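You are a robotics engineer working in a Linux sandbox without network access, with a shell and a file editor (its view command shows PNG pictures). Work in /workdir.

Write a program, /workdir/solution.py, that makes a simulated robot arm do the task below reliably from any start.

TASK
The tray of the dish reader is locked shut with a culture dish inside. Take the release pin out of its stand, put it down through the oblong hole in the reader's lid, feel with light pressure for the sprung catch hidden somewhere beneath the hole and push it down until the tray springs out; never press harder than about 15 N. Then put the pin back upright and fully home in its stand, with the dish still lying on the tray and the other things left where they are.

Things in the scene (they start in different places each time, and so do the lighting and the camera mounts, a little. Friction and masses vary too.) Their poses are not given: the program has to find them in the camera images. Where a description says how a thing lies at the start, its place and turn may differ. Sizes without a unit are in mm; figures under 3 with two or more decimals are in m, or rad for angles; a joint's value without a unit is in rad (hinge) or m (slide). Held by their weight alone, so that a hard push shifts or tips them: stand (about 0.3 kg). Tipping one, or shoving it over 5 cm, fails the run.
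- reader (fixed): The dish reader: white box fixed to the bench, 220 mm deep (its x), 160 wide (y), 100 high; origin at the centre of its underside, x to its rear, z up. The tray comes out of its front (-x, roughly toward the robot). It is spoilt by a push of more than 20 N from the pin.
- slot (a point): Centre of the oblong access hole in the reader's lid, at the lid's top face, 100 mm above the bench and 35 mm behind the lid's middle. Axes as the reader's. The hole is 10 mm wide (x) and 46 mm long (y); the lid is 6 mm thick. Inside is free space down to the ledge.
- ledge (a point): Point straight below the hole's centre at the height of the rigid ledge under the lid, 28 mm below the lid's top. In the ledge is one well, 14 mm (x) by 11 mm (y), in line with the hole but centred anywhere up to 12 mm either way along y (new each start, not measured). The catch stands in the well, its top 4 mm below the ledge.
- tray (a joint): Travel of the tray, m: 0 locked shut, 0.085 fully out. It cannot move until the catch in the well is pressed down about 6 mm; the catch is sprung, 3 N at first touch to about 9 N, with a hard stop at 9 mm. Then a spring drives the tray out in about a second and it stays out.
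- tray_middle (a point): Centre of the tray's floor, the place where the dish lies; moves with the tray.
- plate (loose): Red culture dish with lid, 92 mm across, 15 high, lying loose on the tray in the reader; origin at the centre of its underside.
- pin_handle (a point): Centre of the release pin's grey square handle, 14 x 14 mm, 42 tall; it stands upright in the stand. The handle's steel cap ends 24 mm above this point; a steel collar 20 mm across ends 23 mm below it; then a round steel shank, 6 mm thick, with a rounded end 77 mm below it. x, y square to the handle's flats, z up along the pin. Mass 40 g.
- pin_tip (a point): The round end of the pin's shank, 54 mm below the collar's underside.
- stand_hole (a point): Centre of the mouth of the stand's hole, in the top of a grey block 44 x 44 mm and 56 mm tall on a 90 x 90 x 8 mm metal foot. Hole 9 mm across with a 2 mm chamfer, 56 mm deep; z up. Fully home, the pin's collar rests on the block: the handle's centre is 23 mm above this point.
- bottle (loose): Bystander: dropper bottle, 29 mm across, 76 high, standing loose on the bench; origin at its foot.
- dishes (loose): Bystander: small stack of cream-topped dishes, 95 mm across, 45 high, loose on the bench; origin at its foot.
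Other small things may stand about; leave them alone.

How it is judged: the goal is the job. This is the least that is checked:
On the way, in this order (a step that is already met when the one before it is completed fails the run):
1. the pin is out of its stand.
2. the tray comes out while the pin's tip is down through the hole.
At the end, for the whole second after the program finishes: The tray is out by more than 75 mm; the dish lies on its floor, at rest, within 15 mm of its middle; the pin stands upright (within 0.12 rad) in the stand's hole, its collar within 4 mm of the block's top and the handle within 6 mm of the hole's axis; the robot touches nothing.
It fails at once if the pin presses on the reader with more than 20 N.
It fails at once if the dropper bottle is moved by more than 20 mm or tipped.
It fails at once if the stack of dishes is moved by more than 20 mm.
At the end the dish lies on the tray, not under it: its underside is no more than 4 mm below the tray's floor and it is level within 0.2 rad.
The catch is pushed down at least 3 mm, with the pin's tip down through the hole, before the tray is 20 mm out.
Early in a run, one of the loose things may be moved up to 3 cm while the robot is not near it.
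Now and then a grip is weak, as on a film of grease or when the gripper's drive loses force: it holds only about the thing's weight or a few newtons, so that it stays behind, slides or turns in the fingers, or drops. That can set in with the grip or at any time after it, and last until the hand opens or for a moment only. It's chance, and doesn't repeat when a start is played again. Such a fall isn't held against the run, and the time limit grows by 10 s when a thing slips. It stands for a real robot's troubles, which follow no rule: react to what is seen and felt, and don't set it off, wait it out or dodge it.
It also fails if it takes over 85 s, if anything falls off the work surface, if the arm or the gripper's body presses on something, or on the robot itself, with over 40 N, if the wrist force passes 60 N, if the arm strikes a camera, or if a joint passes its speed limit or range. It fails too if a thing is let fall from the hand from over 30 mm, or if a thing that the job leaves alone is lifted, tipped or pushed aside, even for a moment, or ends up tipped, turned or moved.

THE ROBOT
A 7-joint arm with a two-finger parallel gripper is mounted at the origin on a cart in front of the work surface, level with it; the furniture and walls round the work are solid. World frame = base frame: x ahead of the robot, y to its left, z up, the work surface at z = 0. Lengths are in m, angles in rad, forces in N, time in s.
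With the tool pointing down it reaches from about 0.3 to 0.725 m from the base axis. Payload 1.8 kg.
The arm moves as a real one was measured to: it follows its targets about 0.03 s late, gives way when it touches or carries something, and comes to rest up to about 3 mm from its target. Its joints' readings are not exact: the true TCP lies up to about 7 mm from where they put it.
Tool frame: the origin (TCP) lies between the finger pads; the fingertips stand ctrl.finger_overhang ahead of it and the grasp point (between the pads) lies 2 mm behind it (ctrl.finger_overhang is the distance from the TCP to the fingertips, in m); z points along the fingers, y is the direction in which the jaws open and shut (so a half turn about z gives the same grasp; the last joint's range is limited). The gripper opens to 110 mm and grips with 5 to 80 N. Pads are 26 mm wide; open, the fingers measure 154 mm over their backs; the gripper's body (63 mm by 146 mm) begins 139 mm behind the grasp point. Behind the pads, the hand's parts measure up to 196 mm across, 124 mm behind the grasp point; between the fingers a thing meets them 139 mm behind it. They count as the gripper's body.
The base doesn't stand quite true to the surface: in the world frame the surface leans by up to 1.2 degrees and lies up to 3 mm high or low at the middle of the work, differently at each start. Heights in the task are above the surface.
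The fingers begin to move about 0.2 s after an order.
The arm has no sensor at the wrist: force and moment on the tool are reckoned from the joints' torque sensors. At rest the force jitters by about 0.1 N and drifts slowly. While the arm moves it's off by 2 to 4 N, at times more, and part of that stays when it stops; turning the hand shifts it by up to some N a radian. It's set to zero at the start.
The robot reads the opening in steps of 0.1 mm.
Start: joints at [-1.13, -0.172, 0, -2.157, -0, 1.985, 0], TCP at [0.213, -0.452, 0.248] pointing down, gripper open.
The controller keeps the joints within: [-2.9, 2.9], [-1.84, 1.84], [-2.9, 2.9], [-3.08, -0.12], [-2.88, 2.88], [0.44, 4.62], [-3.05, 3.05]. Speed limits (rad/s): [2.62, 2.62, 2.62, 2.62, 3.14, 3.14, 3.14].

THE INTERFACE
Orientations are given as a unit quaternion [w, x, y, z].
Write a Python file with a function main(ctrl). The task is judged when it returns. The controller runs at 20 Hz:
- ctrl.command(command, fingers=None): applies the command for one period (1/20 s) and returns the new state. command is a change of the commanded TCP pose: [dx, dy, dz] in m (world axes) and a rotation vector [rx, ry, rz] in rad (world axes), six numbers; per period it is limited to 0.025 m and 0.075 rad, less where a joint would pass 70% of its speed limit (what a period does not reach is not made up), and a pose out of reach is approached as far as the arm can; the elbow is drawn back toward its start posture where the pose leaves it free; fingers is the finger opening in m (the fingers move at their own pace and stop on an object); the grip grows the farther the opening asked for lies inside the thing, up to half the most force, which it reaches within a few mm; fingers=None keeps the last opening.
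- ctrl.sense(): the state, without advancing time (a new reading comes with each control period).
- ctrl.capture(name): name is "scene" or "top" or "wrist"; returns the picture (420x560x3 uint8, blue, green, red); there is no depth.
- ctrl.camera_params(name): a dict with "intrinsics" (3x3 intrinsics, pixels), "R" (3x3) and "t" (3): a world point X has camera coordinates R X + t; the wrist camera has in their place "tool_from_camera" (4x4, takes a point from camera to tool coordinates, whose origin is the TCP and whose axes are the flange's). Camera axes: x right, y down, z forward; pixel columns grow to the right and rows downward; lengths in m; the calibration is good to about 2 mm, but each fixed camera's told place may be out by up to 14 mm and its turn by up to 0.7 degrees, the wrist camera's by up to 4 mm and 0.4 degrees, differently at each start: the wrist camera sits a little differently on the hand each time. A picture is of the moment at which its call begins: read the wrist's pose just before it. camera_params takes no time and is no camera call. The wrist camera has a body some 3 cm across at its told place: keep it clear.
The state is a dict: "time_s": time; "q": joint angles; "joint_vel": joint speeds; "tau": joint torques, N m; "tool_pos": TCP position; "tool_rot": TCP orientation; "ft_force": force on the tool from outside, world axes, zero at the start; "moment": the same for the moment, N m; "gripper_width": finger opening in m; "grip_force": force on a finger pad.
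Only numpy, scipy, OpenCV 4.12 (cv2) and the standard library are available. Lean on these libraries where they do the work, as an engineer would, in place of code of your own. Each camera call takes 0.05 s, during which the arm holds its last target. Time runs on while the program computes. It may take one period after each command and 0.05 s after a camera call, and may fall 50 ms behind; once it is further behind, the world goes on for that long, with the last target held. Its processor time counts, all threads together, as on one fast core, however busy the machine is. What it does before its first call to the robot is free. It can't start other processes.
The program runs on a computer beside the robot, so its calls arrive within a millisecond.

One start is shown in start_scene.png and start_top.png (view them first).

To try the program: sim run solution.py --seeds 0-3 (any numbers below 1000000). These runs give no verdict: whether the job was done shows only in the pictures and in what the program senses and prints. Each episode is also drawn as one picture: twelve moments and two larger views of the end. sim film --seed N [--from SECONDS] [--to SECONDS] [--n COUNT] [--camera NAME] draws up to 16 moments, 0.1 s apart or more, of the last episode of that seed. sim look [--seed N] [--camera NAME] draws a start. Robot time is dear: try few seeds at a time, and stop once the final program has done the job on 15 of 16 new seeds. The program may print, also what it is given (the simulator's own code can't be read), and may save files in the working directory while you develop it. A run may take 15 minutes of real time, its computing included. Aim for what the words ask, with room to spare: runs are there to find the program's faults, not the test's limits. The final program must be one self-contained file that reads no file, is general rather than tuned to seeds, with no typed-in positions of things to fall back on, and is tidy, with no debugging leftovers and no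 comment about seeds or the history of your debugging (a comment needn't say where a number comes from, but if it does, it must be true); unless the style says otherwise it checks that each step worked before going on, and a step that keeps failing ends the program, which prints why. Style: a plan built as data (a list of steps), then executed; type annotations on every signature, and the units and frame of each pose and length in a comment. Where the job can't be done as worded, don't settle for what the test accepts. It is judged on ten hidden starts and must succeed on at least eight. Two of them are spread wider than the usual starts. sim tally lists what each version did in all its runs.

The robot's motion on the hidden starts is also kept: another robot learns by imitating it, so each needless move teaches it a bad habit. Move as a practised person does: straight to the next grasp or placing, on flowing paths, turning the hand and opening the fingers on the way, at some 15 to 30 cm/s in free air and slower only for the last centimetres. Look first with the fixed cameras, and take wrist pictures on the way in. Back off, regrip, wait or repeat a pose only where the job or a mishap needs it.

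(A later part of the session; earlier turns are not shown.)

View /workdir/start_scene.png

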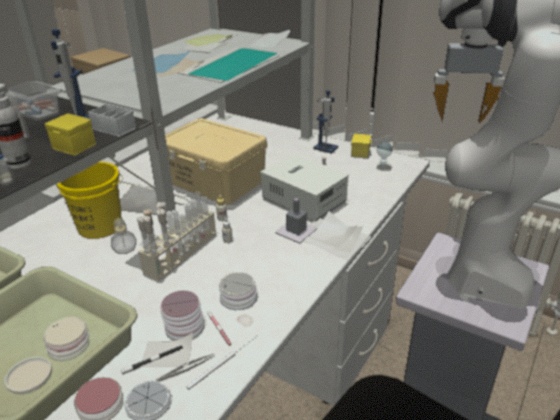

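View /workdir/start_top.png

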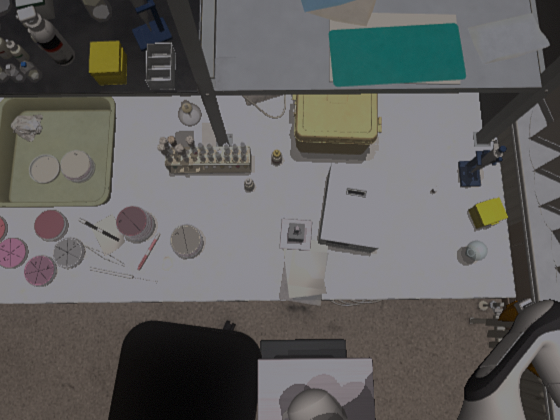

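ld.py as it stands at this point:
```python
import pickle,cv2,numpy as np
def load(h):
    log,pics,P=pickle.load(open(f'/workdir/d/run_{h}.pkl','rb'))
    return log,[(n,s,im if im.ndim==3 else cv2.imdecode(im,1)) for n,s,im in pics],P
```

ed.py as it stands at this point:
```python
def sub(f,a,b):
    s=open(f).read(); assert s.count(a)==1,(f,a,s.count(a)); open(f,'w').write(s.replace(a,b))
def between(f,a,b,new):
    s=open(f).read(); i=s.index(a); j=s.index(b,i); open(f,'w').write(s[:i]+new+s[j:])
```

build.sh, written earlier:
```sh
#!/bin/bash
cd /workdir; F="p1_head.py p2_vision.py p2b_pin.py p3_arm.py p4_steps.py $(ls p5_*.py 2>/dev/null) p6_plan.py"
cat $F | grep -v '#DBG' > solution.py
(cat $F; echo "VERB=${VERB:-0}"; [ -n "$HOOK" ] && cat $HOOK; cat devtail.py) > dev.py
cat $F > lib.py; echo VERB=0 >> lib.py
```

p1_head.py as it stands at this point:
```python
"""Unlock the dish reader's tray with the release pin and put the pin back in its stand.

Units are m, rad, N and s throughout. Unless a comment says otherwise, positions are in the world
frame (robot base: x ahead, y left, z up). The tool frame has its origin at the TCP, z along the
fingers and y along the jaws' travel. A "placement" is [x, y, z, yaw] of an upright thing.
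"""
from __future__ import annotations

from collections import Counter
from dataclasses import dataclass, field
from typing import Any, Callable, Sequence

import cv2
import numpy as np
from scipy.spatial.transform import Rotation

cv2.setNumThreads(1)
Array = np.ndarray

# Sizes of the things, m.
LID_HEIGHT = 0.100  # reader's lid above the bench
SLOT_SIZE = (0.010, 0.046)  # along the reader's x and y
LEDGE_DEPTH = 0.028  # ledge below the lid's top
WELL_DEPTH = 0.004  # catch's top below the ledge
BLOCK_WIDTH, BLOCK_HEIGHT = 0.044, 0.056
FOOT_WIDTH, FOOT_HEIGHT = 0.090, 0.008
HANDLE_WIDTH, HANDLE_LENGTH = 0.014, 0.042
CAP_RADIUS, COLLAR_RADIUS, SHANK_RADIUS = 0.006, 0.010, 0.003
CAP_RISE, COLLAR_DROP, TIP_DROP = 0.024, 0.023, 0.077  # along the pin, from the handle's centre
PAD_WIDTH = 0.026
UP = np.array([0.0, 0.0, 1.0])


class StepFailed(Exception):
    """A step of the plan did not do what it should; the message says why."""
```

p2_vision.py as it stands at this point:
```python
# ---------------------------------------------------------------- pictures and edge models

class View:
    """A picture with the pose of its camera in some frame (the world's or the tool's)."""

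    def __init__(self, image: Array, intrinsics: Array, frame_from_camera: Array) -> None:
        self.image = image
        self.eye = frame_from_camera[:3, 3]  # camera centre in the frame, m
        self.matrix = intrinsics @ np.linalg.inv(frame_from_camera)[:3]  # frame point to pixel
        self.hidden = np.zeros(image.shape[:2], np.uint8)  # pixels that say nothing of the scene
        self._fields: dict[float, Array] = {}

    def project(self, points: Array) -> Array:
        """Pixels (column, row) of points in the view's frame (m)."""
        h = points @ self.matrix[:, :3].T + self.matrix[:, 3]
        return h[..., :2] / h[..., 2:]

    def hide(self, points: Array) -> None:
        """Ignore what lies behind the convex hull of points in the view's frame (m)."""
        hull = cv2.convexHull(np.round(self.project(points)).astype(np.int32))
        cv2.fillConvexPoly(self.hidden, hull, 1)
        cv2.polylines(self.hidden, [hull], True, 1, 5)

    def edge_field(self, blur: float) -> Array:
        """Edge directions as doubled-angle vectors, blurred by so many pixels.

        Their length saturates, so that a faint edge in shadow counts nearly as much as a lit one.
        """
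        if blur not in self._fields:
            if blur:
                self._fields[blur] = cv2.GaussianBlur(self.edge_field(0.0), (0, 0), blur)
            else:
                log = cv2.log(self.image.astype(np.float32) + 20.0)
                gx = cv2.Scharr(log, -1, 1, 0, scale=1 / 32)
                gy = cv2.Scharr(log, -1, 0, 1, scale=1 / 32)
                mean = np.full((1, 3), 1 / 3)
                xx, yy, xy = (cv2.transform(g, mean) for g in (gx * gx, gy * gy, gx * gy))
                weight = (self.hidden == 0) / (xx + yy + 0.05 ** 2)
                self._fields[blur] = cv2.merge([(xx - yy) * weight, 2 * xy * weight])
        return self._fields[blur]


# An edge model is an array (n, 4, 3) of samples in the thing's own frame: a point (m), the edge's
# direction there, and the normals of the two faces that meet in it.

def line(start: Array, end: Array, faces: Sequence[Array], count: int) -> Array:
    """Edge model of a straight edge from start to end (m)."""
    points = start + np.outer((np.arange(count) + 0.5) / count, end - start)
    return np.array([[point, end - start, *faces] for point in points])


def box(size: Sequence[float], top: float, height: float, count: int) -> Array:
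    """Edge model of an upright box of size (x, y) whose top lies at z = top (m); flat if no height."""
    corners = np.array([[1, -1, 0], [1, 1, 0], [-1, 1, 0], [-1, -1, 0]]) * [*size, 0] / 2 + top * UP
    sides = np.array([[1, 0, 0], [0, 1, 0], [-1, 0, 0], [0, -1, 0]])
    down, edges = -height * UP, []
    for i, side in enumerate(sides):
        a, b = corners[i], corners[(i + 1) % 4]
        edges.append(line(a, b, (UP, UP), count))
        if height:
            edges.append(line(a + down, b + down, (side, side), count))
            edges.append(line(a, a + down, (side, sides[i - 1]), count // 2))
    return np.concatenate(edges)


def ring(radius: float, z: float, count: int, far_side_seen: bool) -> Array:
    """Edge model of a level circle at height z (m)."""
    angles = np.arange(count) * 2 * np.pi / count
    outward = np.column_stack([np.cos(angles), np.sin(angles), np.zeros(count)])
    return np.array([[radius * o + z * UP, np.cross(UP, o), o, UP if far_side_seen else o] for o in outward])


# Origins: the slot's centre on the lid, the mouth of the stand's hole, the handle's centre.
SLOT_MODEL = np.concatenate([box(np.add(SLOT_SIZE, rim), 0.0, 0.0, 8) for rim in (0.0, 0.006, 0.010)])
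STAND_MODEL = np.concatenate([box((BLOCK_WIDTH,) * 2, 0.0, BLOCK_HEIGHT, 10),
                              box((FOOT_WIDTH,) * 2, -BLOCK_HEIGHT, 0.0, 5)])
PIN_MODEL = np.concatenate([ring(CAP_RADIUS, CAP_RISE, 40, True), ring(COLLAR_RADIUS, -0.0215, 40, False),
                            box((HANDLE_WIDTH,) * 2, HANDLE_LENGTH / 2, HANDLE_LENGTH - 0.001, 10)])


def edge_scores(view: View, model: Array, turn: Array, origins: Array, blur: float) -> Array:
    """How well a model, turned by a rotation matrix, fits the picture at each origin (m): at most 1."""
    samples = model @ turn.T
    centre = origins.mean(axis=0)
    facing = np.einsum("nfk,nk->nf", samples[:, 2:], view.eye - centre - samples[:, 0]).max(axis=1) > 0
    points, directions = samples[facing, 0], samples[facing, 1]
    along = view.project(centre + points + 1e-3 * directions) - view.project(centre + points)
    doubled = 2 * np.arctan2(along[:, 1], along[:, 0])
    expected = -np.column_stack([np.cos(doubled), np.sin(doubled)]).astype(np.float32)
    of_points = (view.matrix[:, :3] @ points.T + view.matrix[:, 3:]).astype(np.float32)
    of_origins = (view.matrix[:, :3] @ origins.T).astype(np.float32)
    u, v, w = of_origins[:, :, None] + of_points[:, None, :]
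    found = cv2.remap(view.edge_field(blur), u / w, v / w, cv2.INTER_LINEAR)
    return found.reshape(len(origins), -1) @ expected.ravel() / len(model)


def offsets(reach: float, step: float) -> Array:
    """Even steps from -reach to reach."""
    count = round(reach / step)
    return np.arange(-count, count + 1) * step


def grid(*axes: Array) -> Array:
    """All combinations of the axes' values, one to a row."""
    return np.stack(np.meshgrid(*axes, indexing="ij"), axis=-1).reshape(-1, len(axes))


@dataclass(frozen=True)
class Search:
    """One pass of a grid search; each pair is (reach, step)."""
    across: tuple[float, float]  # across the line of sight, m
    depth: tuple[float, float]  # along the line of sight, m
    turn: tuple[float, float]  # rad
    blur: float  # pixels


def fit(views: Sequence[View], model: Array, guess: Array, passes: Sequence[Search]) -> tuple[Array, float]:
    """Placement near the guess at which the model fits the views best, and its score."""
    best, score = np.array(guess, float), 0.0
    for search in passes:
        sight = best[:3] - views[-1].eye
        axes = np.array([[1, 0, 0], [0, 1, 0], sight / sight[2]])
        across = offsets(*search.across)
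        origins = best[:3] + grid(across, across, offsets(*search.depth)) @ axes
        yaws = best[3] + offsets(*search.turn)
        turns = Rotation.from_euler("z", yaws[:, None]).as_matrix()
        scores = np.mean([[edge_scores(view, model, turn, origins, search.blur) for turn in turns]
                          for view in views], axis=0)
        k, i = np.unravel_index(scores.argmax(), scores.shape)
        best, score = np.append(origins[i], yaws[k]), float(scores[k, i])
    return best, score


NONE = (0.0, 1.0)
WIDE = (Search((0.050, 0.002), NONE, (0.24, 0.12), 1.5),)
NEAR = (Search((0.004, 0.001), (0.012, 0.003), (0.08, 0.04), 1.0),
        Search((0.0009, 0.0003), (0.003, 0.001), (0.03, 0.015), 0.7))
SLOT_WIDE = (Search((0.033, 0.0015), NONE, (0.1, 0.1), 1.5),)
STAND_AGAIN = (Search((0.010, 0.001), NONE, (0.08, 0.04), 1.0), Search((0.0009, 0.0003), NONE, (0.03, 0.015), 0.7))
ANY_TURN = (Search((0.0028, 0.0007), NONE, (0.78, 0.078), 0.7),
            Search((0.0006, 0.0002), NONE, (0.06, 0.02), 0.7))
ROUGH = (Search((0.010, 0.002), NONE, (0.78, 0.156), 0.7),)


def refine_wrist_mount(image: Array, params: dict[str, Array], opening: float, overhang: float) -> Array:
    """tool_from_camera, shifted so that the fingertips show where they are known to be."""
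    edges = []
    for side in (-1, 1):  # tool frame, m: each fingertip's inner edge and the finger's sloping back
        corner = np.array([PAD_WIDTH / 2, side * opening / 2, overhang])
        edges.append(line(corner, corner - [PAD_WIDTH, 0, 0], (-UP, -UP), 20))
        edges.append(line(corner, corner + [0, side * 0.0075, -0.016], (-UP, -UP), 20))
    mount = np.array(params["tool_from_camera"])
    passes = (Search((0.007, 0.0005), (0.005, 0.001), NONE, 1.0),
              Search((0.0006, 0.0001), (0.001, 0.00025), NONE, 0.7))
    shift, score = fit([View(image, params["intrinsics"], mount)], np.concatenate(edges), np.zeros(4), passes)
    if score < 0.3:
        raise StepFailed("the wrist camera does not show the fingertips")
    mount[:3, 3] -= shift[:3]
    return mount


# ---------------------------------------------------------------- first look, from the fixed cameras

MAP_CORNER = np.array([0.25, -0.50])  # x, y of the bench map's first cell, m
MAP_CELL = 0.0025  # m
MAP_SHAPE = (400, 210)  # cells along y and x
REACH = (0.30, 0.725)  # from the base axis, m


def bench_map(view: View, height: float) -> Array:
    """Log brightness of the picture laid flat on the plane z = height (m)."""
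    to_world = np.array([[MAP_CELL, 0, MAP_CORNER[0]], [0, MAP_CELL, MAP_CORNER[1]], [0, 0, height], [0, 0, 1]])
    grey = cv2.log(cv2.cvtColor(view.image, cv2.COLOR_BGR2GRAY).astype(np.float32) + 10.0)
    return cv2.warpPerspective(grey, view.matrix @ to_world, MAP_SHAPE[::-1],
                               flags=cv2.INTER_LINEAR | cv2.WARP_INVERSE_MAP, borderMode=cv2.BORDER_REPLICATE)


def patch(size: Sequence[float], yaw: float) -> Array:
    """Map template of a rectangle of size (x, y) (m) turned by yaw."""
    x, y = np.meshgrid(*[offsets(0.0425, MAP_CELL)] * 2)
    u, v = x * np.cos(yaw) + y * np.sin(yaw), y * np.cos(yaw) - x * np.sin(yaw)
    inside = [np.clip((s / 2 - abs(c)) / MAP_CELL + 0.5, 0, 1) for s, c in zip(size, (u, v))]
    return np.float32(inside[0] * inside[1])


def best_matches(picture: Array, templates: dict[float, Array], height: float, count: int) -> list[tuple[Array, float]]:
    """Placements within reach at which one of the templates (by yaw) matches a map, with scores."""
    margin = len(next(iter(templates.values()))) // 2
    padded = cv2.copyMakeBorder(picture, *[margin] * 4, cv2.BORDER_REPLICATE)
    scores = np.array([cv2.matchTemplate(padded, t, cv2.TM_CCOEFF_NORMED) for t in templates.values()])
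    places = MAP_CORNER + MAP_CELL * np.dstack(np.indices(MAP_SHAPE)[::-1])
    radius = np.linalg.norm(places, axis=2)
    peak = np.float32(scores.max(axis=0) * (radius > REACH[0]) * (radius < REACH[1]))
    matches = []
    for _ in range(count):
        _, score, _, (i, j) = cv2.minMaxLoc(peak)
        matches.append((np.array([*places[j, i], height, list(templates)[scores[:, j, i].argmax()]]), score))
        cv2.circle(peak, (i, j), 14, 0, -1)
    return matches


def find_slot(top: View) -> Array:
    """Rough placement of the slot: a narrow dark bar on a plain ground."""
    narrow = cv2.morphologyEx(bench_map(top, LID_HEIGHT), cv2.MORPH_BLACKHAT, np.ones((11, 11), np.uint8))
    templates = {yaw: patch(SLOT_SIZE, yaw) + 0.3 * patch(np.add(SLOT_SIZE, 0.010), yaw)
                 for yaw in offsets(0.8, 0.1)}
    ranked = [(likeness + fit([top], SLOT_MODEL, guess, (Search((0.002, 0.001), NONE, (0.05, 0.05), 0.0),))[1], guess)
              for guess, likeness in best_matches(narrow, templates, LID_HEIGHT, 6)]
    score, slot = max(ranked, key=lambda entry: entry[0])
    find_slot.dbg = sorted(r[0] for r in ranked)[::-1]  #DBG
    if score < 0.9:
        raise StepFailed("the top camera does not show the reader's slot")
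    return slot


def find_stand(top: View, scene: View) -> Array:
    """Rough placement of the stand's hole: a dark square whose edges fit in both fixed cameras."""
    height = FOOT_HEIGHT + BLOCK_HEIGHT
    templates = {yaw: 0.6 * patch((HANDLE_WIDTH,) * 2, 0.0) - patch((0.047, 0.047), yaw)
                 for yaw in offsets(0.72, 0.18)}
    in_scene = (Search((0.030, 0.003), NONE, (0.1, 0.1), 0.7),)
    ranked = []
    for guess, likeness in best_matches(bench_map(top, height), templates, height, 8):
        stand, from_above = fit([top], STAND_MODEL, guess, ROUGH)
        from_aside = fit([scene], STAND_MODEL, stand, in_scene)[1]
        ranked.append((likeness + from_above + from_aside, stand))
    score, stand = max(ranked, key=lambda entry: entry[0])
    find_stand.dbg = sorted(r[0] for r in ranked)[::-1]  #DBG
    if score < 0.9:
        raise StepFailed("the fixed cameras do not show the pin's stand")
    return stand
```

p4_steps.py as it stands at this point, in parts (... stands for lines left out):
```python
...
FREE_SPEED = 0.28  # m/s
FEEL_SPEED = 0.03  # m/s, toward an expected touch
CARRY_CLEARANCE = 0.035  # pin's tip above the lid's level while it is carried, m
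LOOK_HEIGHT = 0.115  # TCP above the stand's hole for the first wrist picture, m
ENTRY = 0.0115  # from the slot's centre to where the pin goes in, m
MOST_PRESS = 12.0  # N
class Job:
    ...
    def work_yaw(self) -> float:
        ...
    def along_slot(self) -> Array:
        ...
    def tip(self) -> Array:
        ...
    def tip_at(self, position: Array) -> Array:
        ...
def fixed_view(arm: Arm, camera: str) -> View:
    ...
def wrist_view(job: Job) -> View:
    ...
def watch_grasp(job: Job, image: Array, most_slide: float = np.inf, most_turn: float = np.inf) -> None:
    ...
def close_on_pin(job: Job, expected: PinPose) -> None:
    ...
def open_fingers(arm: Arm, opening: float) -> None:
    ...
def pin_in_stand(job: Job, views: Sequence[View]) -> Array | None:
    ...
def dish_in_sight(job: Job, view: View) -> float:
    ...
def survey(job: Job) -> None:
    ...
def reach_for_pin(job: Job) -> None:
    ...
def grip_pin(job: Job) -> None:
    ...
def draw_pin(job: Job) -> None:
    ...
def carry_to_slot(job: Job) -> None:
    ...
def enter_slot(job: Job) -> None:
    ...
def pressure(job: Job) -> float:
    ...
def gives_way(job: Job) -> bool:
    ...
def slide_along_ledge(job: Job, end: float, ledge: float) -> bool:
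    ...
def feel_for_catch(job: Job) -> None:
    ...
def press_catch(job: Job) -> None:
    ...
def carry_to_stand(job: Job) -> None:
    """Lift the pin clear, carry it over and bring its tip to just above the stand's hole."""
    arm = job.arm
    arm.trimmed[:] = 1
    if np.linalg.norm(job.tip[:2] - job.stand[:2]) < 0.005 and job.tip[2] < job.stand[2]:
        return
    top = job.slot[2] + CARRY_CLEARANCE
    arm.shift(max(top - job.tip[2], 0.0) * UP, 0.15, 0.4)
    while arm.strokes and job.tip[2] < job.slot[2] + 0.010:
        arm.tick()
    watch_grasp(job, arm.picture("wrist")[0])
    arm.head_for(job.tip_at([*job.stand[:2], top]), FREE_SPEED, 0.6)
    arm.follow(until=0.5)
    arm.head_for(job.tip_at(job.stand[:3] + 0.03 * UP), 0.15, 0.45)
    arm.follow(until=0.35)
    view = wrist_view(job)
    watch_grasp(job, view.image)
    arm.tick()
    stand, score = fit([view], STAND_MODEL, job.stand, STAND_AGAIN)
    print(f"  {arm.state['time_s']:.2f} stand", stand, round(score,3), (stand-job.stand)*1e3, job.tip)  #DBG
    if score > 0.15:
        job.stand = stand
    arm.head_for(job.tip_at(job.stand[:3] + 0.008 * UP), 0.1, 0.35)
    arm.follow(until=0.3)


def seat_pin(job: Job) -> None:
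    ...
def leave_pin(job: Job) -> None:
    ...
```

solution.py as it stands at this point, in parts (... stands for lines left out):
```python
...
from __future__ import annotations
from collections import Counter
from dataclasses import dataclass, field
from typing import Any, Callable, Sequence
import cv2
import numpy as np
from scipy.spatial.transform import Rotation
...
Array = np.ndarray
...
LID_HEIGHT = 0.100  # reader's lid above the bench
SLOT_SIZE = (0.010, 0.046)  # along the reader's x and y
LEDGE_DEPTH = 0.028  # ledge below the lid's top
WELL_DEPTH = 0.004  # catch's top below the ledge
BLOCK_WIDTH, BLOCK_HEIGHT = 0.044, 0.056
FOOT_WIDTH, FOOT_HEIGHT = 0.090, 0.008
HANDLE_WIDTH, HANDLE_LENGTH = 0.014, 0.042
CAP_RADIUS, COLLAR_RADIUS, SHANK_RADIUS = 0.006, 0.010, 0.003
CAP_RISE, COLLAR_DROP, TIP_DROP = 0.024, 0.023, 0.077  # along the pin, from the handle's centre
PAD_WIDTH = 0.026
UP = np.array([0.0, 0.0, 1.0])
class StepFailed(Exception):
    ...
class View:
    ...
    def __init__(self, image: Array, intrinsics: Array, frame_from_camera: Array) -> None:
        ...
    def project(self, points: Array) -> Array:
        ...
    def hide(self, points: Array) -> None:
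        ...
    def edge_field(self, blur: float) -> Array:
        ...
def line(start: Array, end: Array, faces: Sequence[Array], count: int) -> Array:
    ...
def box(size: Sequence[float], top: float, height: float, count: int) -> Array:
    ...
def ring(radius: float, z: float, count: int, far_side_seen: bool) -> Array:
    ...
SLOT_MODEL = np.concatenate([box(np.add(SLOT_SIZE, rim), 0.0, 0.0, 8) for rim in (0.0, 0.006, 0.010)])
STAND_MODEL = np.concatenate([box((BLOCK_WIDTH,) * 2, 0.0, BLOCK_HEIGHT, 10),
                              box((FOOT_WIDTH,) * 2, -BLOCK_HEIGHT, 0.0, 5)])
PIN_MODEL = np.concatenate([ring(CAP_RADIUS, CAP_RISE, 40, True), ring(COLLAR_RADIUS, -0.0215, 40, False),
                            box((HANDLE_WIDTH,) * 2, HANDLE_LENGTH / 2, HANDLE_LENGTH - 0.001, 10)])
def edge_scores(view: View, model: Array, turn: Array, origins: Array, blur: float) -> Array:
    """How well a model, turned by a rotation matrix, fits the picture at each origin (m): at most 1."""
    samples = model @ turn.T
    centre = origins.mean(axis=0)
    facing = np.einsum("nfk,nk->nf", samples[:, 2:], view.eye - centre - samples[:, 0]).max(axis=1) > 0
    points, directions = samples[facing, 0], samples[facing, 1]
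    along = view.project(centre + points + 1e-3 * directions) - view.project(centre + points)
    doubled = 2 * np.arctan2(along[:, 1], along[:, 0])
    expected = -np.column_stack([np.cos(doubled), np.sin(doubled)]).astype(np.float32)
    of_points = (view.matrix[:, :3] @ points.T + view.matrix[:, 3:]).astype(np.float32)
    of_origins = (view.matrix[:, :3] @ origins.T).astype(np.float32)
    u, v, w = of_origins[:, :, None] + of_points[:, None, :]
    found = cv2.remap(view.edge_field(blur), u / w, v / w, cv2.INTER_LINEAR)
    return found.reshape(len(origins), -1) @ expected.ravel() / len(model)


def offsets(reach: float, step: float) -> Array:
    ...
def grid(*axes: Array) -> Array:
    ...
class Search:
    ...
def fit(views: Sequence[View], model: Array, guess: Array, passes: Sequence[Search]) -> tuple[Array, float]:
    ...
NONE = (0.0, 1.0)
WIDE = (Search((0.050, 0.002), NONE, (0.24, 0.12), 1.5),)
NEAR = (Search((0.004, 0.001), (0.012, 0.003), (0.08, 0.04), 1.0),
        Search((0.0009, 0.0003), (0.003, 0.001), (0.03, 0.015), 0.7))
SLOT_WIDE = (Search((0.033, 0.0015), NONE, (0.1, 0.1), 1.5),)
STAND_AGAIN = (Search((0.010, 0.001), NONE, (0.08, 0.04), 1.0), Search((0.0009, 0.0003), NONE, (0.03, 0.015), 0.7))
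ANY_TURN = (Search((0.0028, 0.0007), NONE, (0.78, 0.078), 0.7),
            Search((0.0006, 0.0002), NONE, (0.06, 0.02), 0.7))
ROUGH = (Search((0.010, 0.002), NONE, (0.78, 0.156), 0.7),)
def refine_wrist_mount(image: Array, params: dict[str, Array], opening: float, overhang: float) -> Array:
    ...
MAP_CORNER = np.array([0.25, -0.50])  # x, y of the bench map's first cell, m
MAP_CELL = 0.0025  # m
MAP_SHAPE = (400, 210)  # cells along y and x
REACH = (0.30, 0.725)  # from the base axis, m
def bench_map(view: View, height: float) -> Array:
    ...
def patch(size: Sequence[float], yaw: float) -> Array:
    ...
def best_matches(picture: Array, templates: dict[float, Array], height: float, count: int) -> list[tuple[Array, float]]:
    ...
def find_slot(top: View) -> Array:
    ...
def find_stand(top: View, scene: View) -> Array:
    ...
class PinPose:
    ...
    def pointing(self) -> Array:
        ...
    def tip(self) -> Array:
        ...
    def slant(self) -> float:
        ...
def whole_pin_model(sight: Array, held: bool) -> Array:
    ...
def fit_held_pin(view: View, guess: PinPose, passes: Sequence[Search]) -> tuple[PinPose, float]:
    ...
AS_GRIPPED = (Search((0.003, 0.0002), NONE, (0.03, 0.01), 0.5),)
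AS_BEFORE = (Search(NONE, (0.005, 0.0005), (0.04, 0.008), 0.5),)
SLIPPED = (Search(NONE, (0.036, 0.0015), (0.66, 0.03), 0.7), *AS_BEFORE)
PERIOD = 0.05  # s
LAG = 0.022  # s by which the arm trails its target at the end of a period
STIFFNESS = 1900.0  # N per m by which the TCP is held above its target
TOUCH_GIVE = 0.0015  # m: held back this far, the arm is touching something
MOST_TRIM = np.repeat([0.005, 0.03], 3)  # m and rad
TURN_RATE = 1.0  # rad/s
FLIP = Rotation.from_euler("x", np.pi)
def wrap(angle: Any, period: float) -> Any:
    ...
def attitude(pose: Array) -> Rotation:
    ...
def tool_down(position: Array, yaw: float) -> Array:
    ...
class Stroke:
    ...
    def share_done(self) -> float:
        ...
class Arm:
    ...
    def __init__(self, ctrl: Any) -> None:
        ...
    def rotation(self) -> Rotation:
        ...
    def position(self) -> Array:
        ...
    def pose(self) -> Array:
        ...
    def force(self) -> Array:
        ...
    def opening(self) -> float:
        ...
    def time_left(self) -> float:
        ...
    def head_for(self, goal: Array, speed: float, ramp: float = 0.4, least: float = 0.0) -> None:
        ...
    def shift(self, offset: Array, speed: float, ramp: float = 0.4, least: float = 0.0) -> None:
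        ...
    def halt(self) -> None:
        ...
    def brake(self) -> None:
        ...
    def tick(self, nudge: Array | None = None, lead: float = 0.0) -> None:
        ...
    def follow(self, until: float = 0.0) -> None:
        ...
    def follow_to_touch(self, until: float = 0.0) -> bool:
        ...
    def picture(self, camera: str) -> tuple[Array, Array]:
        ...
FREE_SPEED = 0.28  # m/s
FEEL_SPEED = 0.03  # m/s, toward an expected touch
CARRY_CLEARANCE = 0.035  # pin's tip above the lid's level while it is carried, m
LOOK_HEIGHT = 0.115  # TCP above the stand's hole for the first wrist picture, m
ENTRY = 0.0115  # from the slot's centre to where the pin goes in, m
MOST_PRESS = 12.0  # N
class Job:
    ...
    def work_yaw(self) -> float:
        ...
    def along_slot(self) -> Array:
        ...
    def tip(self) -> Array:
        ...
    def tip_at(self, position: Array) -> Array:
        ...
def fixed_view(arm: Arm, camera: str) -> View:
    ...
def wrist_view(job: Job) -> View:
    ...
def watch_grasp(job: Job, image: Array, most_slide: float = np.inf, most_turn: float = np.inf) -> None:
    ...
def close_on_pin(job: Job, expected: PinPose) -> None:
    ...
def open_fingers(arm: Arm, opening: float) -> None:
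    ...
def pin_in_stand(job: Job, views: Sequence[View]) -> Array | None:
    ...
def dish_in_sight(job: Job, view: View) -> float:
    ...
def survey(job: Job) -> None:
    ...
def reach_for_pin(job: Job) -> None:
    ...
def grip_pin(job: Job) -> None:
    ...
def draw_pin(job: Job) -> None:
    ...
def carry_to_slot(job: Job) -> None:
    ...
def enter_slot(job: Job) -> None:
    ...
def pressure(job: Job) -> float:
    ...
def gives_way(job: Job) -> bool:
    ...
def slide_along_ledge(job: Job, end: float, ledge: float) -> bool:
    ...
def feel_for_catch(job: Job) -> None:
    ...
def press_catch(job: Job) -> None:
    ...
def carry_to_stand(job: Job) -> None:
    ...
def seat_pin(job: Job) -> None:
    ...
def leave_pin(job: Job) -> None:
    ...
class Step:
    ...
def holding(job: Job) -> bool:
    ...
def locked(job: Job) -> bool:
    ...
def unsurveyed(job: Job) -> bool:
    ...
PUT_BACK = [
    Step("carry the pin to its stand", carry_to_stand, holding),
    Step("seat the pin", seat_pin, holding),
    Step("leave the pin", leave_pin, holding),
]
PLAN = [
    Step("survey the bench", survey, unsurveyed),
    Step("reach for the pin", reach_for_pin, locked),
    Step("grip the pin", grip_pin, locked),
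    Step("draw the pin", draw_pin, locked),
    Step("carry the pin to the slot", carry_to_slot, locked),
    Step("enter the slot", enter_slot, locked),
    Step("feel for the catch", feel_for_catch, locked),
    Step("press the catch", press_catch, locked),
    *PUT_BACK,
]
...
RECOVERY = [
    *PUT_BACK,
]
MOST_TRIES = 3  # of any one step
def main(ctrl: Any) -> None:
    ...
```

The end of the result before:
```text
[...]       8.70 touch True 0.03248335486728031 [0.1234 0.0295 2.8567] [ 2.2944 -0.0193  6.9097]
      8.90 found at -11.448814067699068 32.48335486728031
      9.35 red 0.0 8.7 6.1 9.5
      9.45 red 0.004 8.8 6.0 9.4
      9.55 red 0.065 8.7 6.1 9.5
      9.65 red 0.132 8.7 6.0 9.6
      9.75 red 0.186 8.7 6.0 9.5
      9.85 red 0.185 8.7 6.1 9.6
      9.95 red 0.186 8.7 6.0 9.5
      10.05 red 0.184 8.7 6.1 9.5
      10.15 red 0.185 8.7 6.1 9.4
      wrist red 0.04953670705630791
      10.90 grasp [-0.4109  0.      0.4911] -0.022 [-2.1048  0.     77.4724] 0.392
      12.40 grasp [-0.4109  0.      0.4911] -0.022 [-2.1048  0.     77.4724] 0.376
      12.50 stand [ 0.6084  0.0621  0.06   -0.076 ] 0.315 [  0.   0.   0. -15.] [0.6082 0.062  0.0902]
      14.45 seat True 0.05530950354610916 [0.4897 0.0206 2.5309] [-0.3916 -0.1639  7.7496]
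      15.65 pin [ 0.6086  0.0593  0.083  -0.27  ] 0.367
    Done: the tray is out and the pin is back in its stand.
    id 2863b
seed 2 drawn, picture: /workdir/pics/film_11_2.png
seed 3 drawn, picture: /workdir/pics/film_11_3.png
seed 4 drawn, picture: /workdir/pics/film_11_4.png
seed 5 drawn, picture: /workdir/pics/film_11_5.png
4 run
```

```bash
cd /workdir; cat > t4.py <<'E'
from lib import *
from ld import *
o=[]
for h,ts in (('33819',(5.1,7.4,10.35)),('4f2c2',(4.5,4.95,6.6,7.05,9.55,10.2,14.1,16)),('99f00',(4.7,6.8,9.85)),('2863b',(4.55,6.1))):
    log,pics,P=load(h);W=P['wrist'];w=[p for p in pics if p[0]=='wrist'];mount=refine_wrist_mount(w[0][2],W,w[0][1]['gripper_width'],.017)
    for t in ts:
        _,s,im=min(w,key=lambda p:abs(p[1]['time_s']+.05-t));v=View(im,W['intrinsics'],mount)
        u0=v.project(np.zeros(3)).round().astype(int)-[14,45]
        z=cv2.resize(cv2.convertScaleAbs(im[u0[1]:u0[1]+85,u0[0]:u0[0]+28],alpha=1.6),None,fx=8,fy=8,interpolation=cv2.INTER_CUBIC)
        m=whole_pin_model(FLIP.inv().apply(-v.eye),True)@FLIP.as_matrix().T
        m=m[np.einsum("nfk,nk->nf", m[:, 2:], v.eye - m[:, 0]).max(axis=1) > 0]
        for u in v.project(m[:,0]): cv2.circle(z,tuple(((u-u0+.5)*8).astype(int)),1,(0,0,255),-1)
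        cv2.putText(z,f"{h} {t}",(5,20),0,.7,(0,0,255),2);o.append(z)
    if h=='4f2c2':
        for s,c,f in log:
            if 8.6<s['time_s']<9.7: print(round(s['time_s'],2),s['gripper_width'],round(s['grip_force'],1),s['ft_force'].round(1),(s['tool_pos']*1e3).round(1))
    print(h,min(s['grip_force'] for s,c,f in log if 5.5<s['time_s']<14))
cv2.imwrite('m.png',np.vstack([np.hstack(o[i:i+8]) for i in range(0,len(o),8)]))
E
python3 t4.py
```

View /workdir/m.png

```text
33819 39.999549138810835
8.65 0.011868 40.5 [ 0.5 -0.6 -2.2] [ 590.9 -202.3  148.2]
8.7 0.011868 40.5 [-0.1 -0.4 -1.6] [ 590.9 -202.3  146.8]
8.75 0.011868 40.5 [-0.8  0.5 -1.6] [ 590.8 -202.3  145.2]
8.8 0.011868 40.5 [-0.6  0.1 -1.4] [ 590.9 -202.3  143.7]
8.85 0.011868 40.5 [-0.5  0.2  0.4] [ 590.8 -202.3  142.2]
8.9 0.011868 40.6 [-1.6  0.5  2.9] [ 591.1 -202.5  141.8]
8.95 0.011868 40.6 [-1.3  0.5  4. ] [ 591.2 -202.5  141.8]
9.0 0.011868 40.6 [-1.3  0.4  4.5] [ 591.3 -202.5  141.8]
9.05 0.012006 22.9 [-0.8 -0.   1.7] [ 591.3 -202.5  141.8]
9.1 0.013524 5.8 [-0.6 -0.3  1.1] [ 591.5 -202.1  141.6]
9.15 0.0138 4.4 [-1.2 -1.   1.7] [ 591.5 -201.4  141.3]
9.2 0.0138 4.0 [-1.6 -1.1  1.5] [ 591.7 -200.5  141.1]
9.25 0.0138 3.9 [-1.7 -1.4  2.4] [ 591.8 -199.8  141. ]
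9.3 0.0138 3.9 [-1.9 -1.1  2.4] [ 591.8 -199.1  140.8]
9.35 0.0138 3.9 [-2.2 -1.3  1.9] [ 591.8 -198.4  140.7]
9.4 0.0138 3.8 [-1.9 -1.8  1.6] [ 591.7 -197.8  140.7]
9.45 0.011868 36.0 [-2.2 -1.8  2.1] [ 591.7 -197.2  140.6]
9.5 0.011316 40.6 [-1.6 -2.6  2.1] [ 591.6 -196.8  140.6]
9.55 0.011316 40.6 [-1.5 -2.7  2.3] [ 591.7 -196.6  140.6]
9.65 0.011316 40.6 [-1.3 -3.2  1.9] [ 591.6 -196.4  140.5]
4f2c2 3.819393278681673
99f00 39.995354711136315
2863b 40.43709481373753
```

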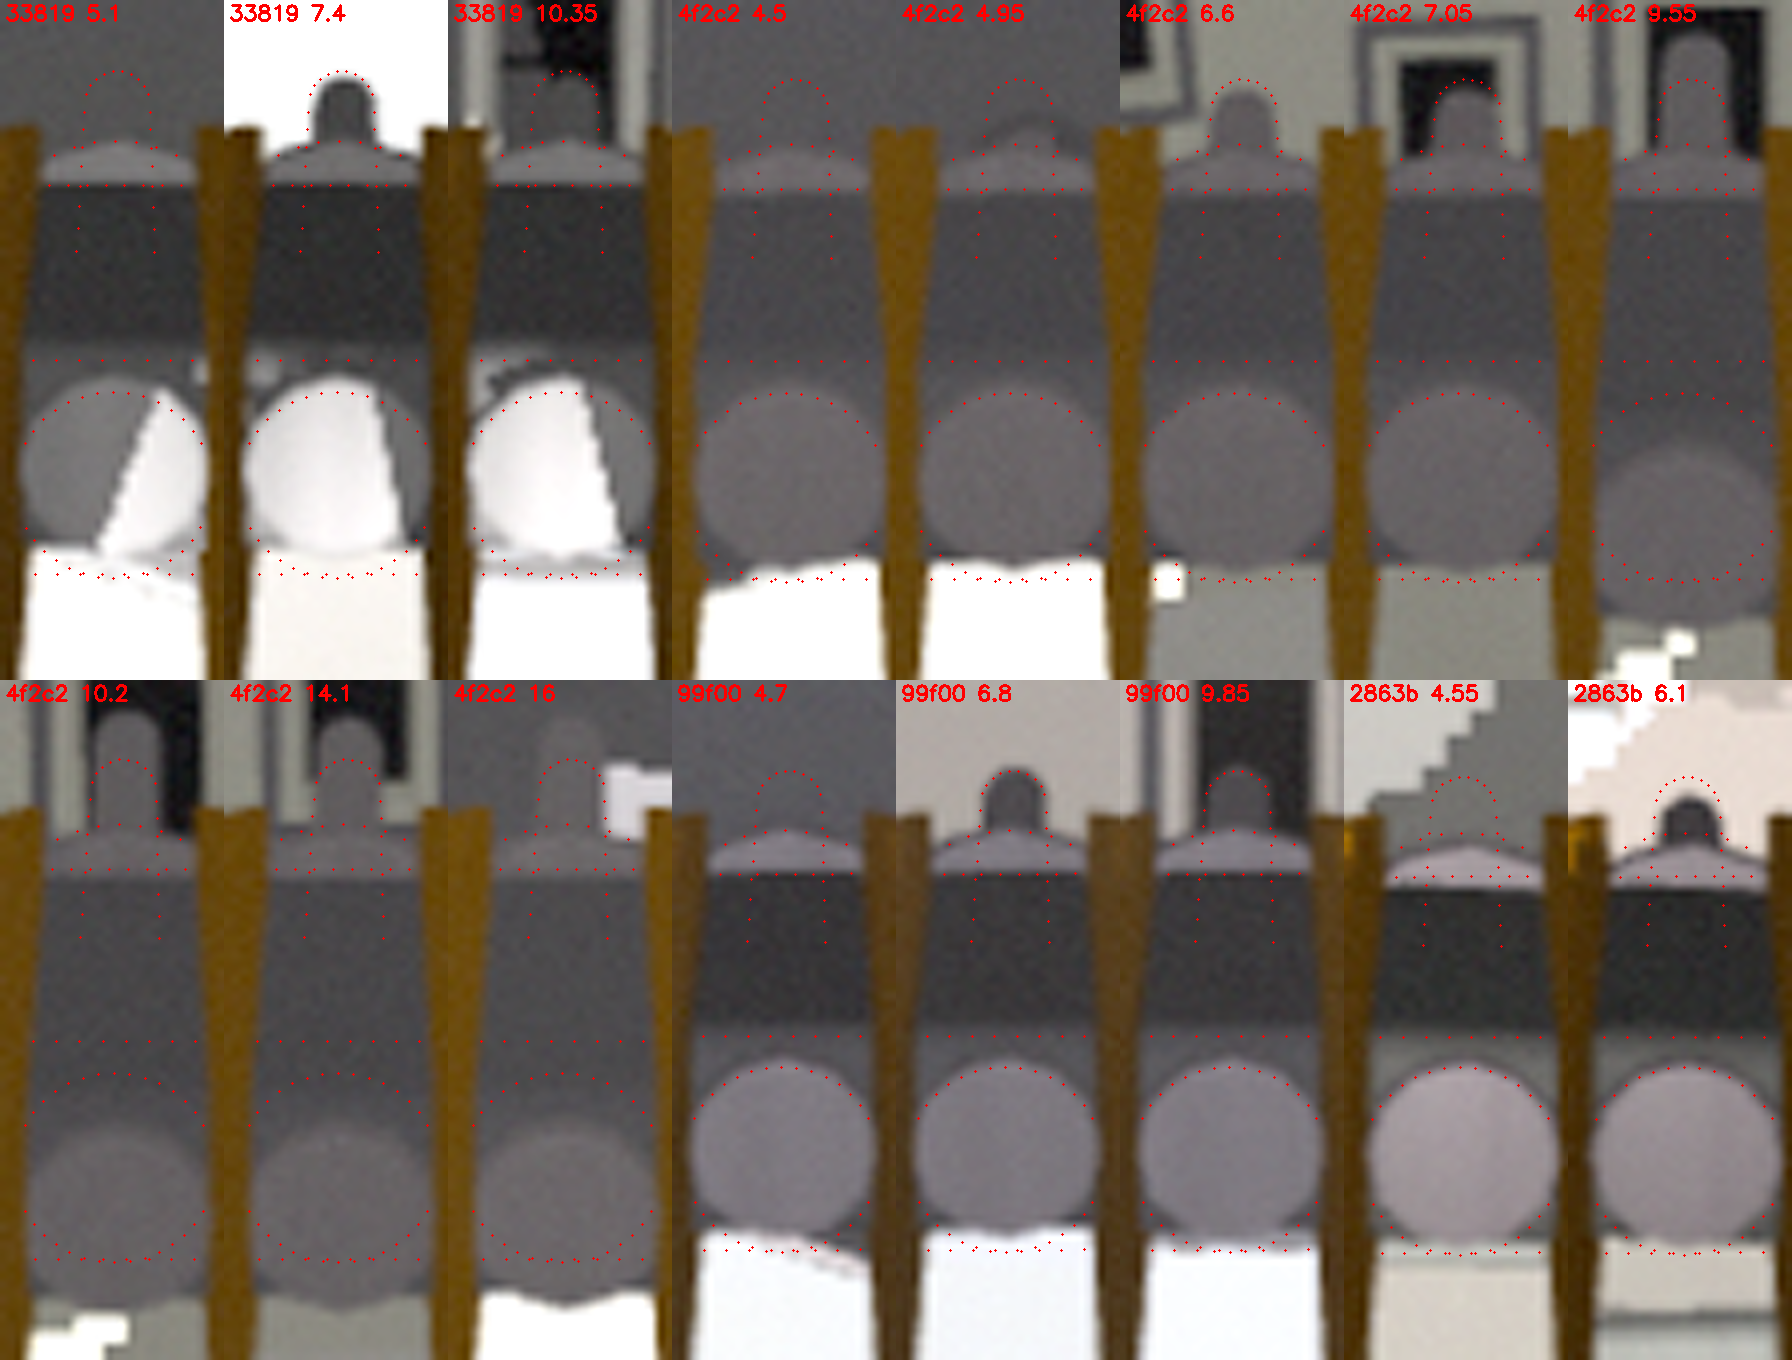

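```bash
cd /workdir; cat > cal.py <<'E'
import lib
from lib import *
from ld import *
runs=[];rel=[]
for h,tmax in (('33819',16),('4f2c2',8),('99f00',16),('2863b',13),('a1fa2',9)):
    log,pics,P=load(h);W=P['wrist'];w=[p for p in pics if p[0]=='wrist'];mount=refine_wrist_mount(w[0][2],W,w[0][1]['gripper_width'],.017)
    runs.append([View(im,W['intrinsics'],mount) for _,s,im in w if s['gripper_width']<.02 and 6<s['time_s']<tmax][:4])
def setm(p):
    lib.PIN_MODEL=np.concatenate([ring(p[0],p[1],40,True),ring(.01,p[2],40,False),box((p[3],)*2,p[4],p[4]-p[5],10)])
def tot(p,pr=False):
    setm(p);S=0
    for vs in runs:
        best=[]
        for a in offsets(.03,.005):
            R=Rotation.from_euler('y',a)*FLIP;o=grid(offsets(.0015,.0001),np.zeros(1),np.zeros(1))
            m=whole_pin_model(R.inv().apply(-vs[0].eye),True)
            sc=np.mean([edge_scores(v,m,R.as_matrix(),o,.5) for v in vs],0);best.append((sc.max(),a,o[sc.argmax(),0]*1e3))
        S+=max(best)[0]
        if pr:print(np.round(max(best),3))
    return S/len(runs)
p=np.array([.006,.024,-.0215,.014,.021,-.020]);st=[.0001,.0005,.0005,.0002,.0005,.0005];b=tot(p,True)
for it in range(3):
    for i in (1,0,4,2,5,3):
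        for k in (-4,-3,-2,-1,1,2,3,4):
            q=p.copy();q[i]+=k*st[i];t=tot(q)
            if t>b:b,pb=t,q
        p=pb if 'pb' in dir() else p
    print(p*1e3,b)
tot(p,True)
E
python3 cal.py
```

```text
[ 0.353 -0.025  0.6  ]
[ 0.324 -0.02   0.2  ]
[ 0.421 -0.005  0.5  ]
[ 0.404 -0.025 -0.3  ]
[0.407 0.    0.   ]
[  5.7  24.  -19.5  13.6  20.  -18.5] 0.44122252
[  5.5  23.5 -18.5  13.4  20.5 -19.5] 0.45463333
[  5.5  24.  -19.   13.4  20.5 -19.5] 0.4551138
[ 0.435 -0.025  0.7  ]
[ 0.36  -0.015  0.2  ]
[0.5 0.  0.7]
[ 0.493 -0.025 -0.3  ]
[0.488 0.    0.1  ]
```

```bash
cd /workdir; python3 - <<'E'
from ed import *
sub('p1_head.py','= 0.006, 0.010, 0.003','= 0.0055, 0.010, 0.003')
between('p2_vision.py','PIN_MODEL = ','\n\ndef edge_scores','''HOLE_MODEL = np.concatenate([STAND_MODEL, ring(0.0065, 0.0, 24, True), ring(0.0045, -0.002, 24, True)])
PIN_MODEL = np.concatenate([ring(CAP_RADIUS, CAP_RISE, 40, True), ring(COLLAR_RADIUS, -0.019, 40, False),
                            box((0.0134, 0.0134), 0.0205, 0.040, 10)])  # the handle's edges are rounded off
''')
sub('p2_vision.py','line(a, b, (UP, UP), count)','line(a, b, (UP, side), count)')
sub('p4_steps.py','fit([view], STAND_MODEL, job.stand, STAND_AGAIN)','fit([view], HOLE_MODEL, job.stand, STAND_AGAIN)')
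E
./build.sh; cat > t5.py <<'E'
from lib import *
from ld import *
import sys
np.set_printoptions(precision=4,suppress=True)
for h,st in (('33819',[.5788,.2109,.064,-.065]),('4f2c2',[.4878,.1184,.058,-.06]),('99f00',[.4416,.1379,.066,-.065]),('2863b',[.6084,.0621,.06,-.061]),('a1fa2',[.4574,.288,.064,-.18])):
    log,pics,P=load(h);W=P['wrist'];w=[p for p in pics if p[0]=='wrist'];mount=refine_wrist_mount(w[0][2],W,w[0][1]['gripper_width'],.017)
    for _,s,im in w[1:]:
        if s['gripper_width']<.02: continue
        T=np.eye(4);R=Rotation.from_quat(s['tool_rot'],scalar_first=True);T[:3,:3]=R.as_matrix();T[:3,3]=s['tool_pos']
        v=View(im,W['intrinsics'],T@mount);p,sc=fit([v],PIN_MODEL,np.array(st)+[0,0,.023,0],ANY_TURN)
        _,no=fit([v],PIN_MODEL,np.array(st)+[.012,-.008,.023,0],ANY_TURN)
        print(h,round(s['time_s'],1),p,round(sc,2),round(no,2),'hand yaw',round((R*FLIP).as_euler('xyz')[2]+np.pi/2,3))
E
python3 t5.py
cat > hook1.py <<'E'
def _hook(r,fingers):
    import hashlib
    st=r.c.sense();t=st['time_s']
    h=hashlib.md5(r.c.camera_params('top')['t'].tobytes()).hexdigest()[:5]
    t0={'33819':6.6,'4f2c2':6.7,'99f00':10.0,'2863b':10.3}[h]
    return .03 if t0<t<t0+.35 else fingers
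def _look(job):
    arm=job.arm;arm.trimmed[:]=1
    arm.shift(UP*(.28-arm.goal[2]),.2);arm.follow(.5);arm.fingers=.11;arm.shift(np.array([0,.05,0]),.2);arm.follow();wrist_view(job)
    for _ in range(10):arm.tick()
    wrist_view(job);fixed_view(arm,'top');fixed_view(arm,'scene');print(job.slot,job.stand)
    raise SystemExit
RECOVERY=[Step('x',_look,lambda j:True)]
E
HOOK=hook1.py ./build.sh; sim run dev.py --seeds 2-5 | grep -v grasp
```

```text
33819 3.1 [0.5793 0.2109 0.087  0.287 ] 0.35 0.08 hand yaw -0.27
33819 3.9 [0.5783 0.2097 0.087  0.345 ] 0.44 0.13 hand yaw 0.157
33819 18.6 [ 0.5788  0.2088  0.087  -0.377 ] 0.42 0.13 hand yaw -0.24
4f2c2 2.6 [ 0.4876  0.118   0.081  -0.256 ] 0.27 0.17 hand yaw 0.019
4f2c2 3.3 [ 0.4873  0.1179  0.081  -0.294 ] 0.28 0.09 hand yaw -0.187
4f2c2 19.1 [0.4864 0.1189 0.081  0.134 ] 0.34 0.1 hand yaw 0.045
99f00 2.6 [0.4428 0.1381 0.089  0.325 ] 0.37 0.04 hand yaw -0.271
99f00 3.5 [0.4421 0.1379 0.089  0.285 ] 0.41 0.14 hand yaw 0.209
99f00 18.8 [ 0.4444  0.1377  0.089  -0.161 ] 0.38 0.1 hand yaw -0.242
2863b 2.6 [ 0.6086  0.0612  0.083  -0.179 ] 0.4 0.06 hand yaw -0.071
2863b 3.4 [ 0.6082  0.0612  0.083  -0.061 ] 0.39 0.09 hand yaw -0.179
2863b 15.7 [ 0.6087  0.0591  0.083  -0.275 ] 0.4 0.14 hand yaw -0.125
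a1fa2 3.2 [ 0.4583  0.288   0.087  -0.414 ] 0.39 0.18 hand yaw 0.305
a1fa2 4.1 [ 0.4584  0.288   0.087  -0.452 ] 0.38 0.15 hand yaw -0.261
a1fa2 19.6 [0.4574 0.2859 0.087  0.114 ] 0.4 0.11 hand yaw 0.274
a1fa2 20.4 [0.4574 0.2859 0.087  0.094 ] 0.36 0.11 hand yaw 0.275
a1fa2 21.1 [0.4572 0.2859 0.087  0.17  ] 0.39 0.12 hand yaw 0.129
a1fa2 37.0 [0.4577 0.2857 0.087  0.306 ] 0.4 0.15 hand yaw 0.274
seed 2: stopped at 9.10 s: the program stopped with an error, or used up its computing time (9.1 s)
  peaks (forces smoothed over 0.04 s; joint_speed as a share of its limit): {'wrist_N': 3.53, 'joint_speed': 0.37}
  printed:
      survey [ 0.61  -0.195  0.1   -0.3  ] [0.595 0.207 0.064 0.   ] [1.6369 1.1702] [1.4414 0.9889]
      3.10 stand [ 0.5796  0.2128  0.059  -0.065 ] 0.426 [0.5796 0.1807 0.1814]
      3.20 pin [0.5796 0.2126 0.082  0.267 ] 0.364
      3.90 stand [ 0.5788  0.2109  0.064  -0.065 ] 0.403 [0.5828 0.2115 0.1341]
      4.00 pin [0.5786 0.21   0.087  0.325 ] 0.346
      5.10 gripped 0.011868 39.99985930568073 [0. 0. 0.] -0.02 0.35341328382492065
    7.3 s: could not carry the pin to the slot: the pin has left the fingers
    [ 0.61  -0.195  0.1   -0.3  ] [ 0.5788  0.2109  0.064  -0.065 ]
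    id 33819
seed 3: stopped at 9.10 s: the program stopped with an error, or used up its computing time (9.1 s)
  peaks (forces smoothed over 0.04 s; joint_speed as a share of its limit): {'wrist_N': 3.39, 'joint_speed': 0.29}
  printed:
      survey [ 0.59   -0.2075  0.1     0.    ] [ 0.4885  0.1     0.064  -0.18  ] [1.6281 1.018 ] [1.5242 1.1867]
      2.60 stand [ 0.4881  0.1188  0.057  -0.06  ] 0.375 [0.4757 0.0756 0.1818]
      2.70 pin [ 0.4876  0.1184  0.08   -0.256 ] 0.266
      3.30 stand [ 0.4877  0.1182  0.058  -0.06  ] 0.379 [0.4879 0.1151 0.1323]
      3.40 pin [ 0.4872  0.118   0.081  -0.256 ] 0.254
      4.50 gripped 0.011868 40.560243374393394 [0.2   0.    0.002] -0.01 0.2988860011100769
      6.60 slot [ 0.5906 -0.1884  0.086   0.06  ] 0.652 [ 0.5743 -0.1719  0.1349]
      7.05 slot [ 0.5903 -0.1887  0.088   0.06  ] 0.386 [ 0.5896 -0.2118  0.1237]
    7.2 s: could not carry the pin to the slot: the pin has slipped in the fingers
    [ 0.5903 -0.1887  0.088   0.06  ] [ 0.4877  0.1182  0.058  -0.06  ]
    id 4f2c2
seed 4: stopped at 13.15 s: the program stopped with an error, or used up its computing time (13.15 s)
  peaks (forces smoothed over 0.04 s; joint_speed as a share of its limit): {'wrist_N': 4.42, 'joint_speed': 0.35}
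  printed:
      survey [ 0.625  -0.1625  0.1    -0.3   ] [0.432  0.1355 0.064  0.    ] [1.5614 1.0024] [1.6029 1.0609]
      2.65 stand [ 0.4416  0.1377  0.067  -0.065 ] 0.534 [0.4228 0.1129 0.1815]
      2.75 pin [0.4425 0.1377 0.09   0.325 ] 0.364
      3.50 stand [ 0.4416  0.1379  0.066  -0.065 ] 0.499 [0.4408 0.1376 0.1399]
      3.60 pin [0.4425 0.1381 0.089  0.285 ] 0.373
      4.70 gripped 0.011868 39.995760981109925 [0.4   0.    0.004] -0.01 0.4020494520664215
      6.80 slot [ 0.6438 -0.1598  0.099  -0.24  ] 0.717 [ 0.5926 -0.1252  0.1347]
      7.25 slot [ 0.6434 -0.1597  0.1    -0.24  ] 0.488 [ 0.6295 -0.1735  0.128 ]
      9.20 touch True 0.02763529027894801 [0.285  0.0741 1.7044] [0.4419 3.0159 6.5855]
    11.0 s: could not feel for the catch: the pin has slipped in the fingers
    [ 0.6434 -0.1597  0.1    -0.24  ] [ 0.4416  0.1379  0.066  -0.065 ]
    id 99f00
seed 5: stopped at 12.80 s: the program stopped with an error, or used up its computing time (12.8 s)
  peaks (forces smoothed over 0.04 s; joint_speed as a share of its limit): {'wrist_N': 7.72, 'joint_speed': 0.29}
  printed:
      survey [ 0.6275 -0.1225  0.1    -0.1   ] [ 0.605   0.0535  0.064  -0.156 ] [1.5935 1.301 ] [1.4527 1.1925]
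      2.65 stand [ 0.6085  0.0623  0.059  -0.061 ] 0.548 [0.584  0.0269 0.1819]
      2.75 pin [ 0.6087  0.0616  0.082  -0.159 ] 0.397
      3.35 stand [ 0.6085  0.0623  0.059  -0.061 ] 0.498 [0.608  0.0599 0.1335]
      3.45 pin [ 0.6087  0.0614  0.082  -0.179 ] 0.383
      4.55 gripped 0.011868 43.360654466087 [-0.2    0.    -0.004] -0.02 0.40332409739494324
      6.10 slot [ 0.6338 -0.1163  0.09   -0.125 ] 0.689 [ 0.6211 -0.0852  0.135 ]
      6.55 slot [ 0.6339 -0.1161  0.089  -0.125 ] 0.464 [ 0.6271 -0.1315  0.1249]
      8.65 touch True 0.03129516136946571 [ 0.2156 -0.0402  2.545 ] [2.5411 0.32   6.4778]
      8.90 found at -11.532762296400819 31.29516136946571
      9.35 red 0.0 8.9 6.5 10.6
      9.45 red 0.015 8.8 6.6 9.2
      9.55 red 0.076 8.8 6.6 9.2
      9.65 red 0.144 8.9 6.6 9.4
      9.75 red 0.174 8.8 6.6 9.2
      9.85 red 0.173 8.8 6.6 9.4
      9.95 red 0.173 8.8 6.6 9.3
      10.05 red 0.173 8.8 6.6 9.2
      10.15 red 0.173 8.8 6.6 9.1
      wrist red 0.05024946543121882
    11.0 s: could not carry the pin to its stand: the pin has left the fingers
    [ 0.6339 -0.1161  0.089  -0.125 ] [ 0.6085  0.0623  0.059  -0.061 ]
    id 2863b
seed 2 drawn, picture: /workdir/pics/film_15_2.png
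seed 3 drawn, picture: /workdir/pics/film_15_3.png
seed 4 drawn, picture: /workdir/pics/film_15_4.png
seed 5 drawn, picture: /workdir/pics/film_15_5.png
4 run
```

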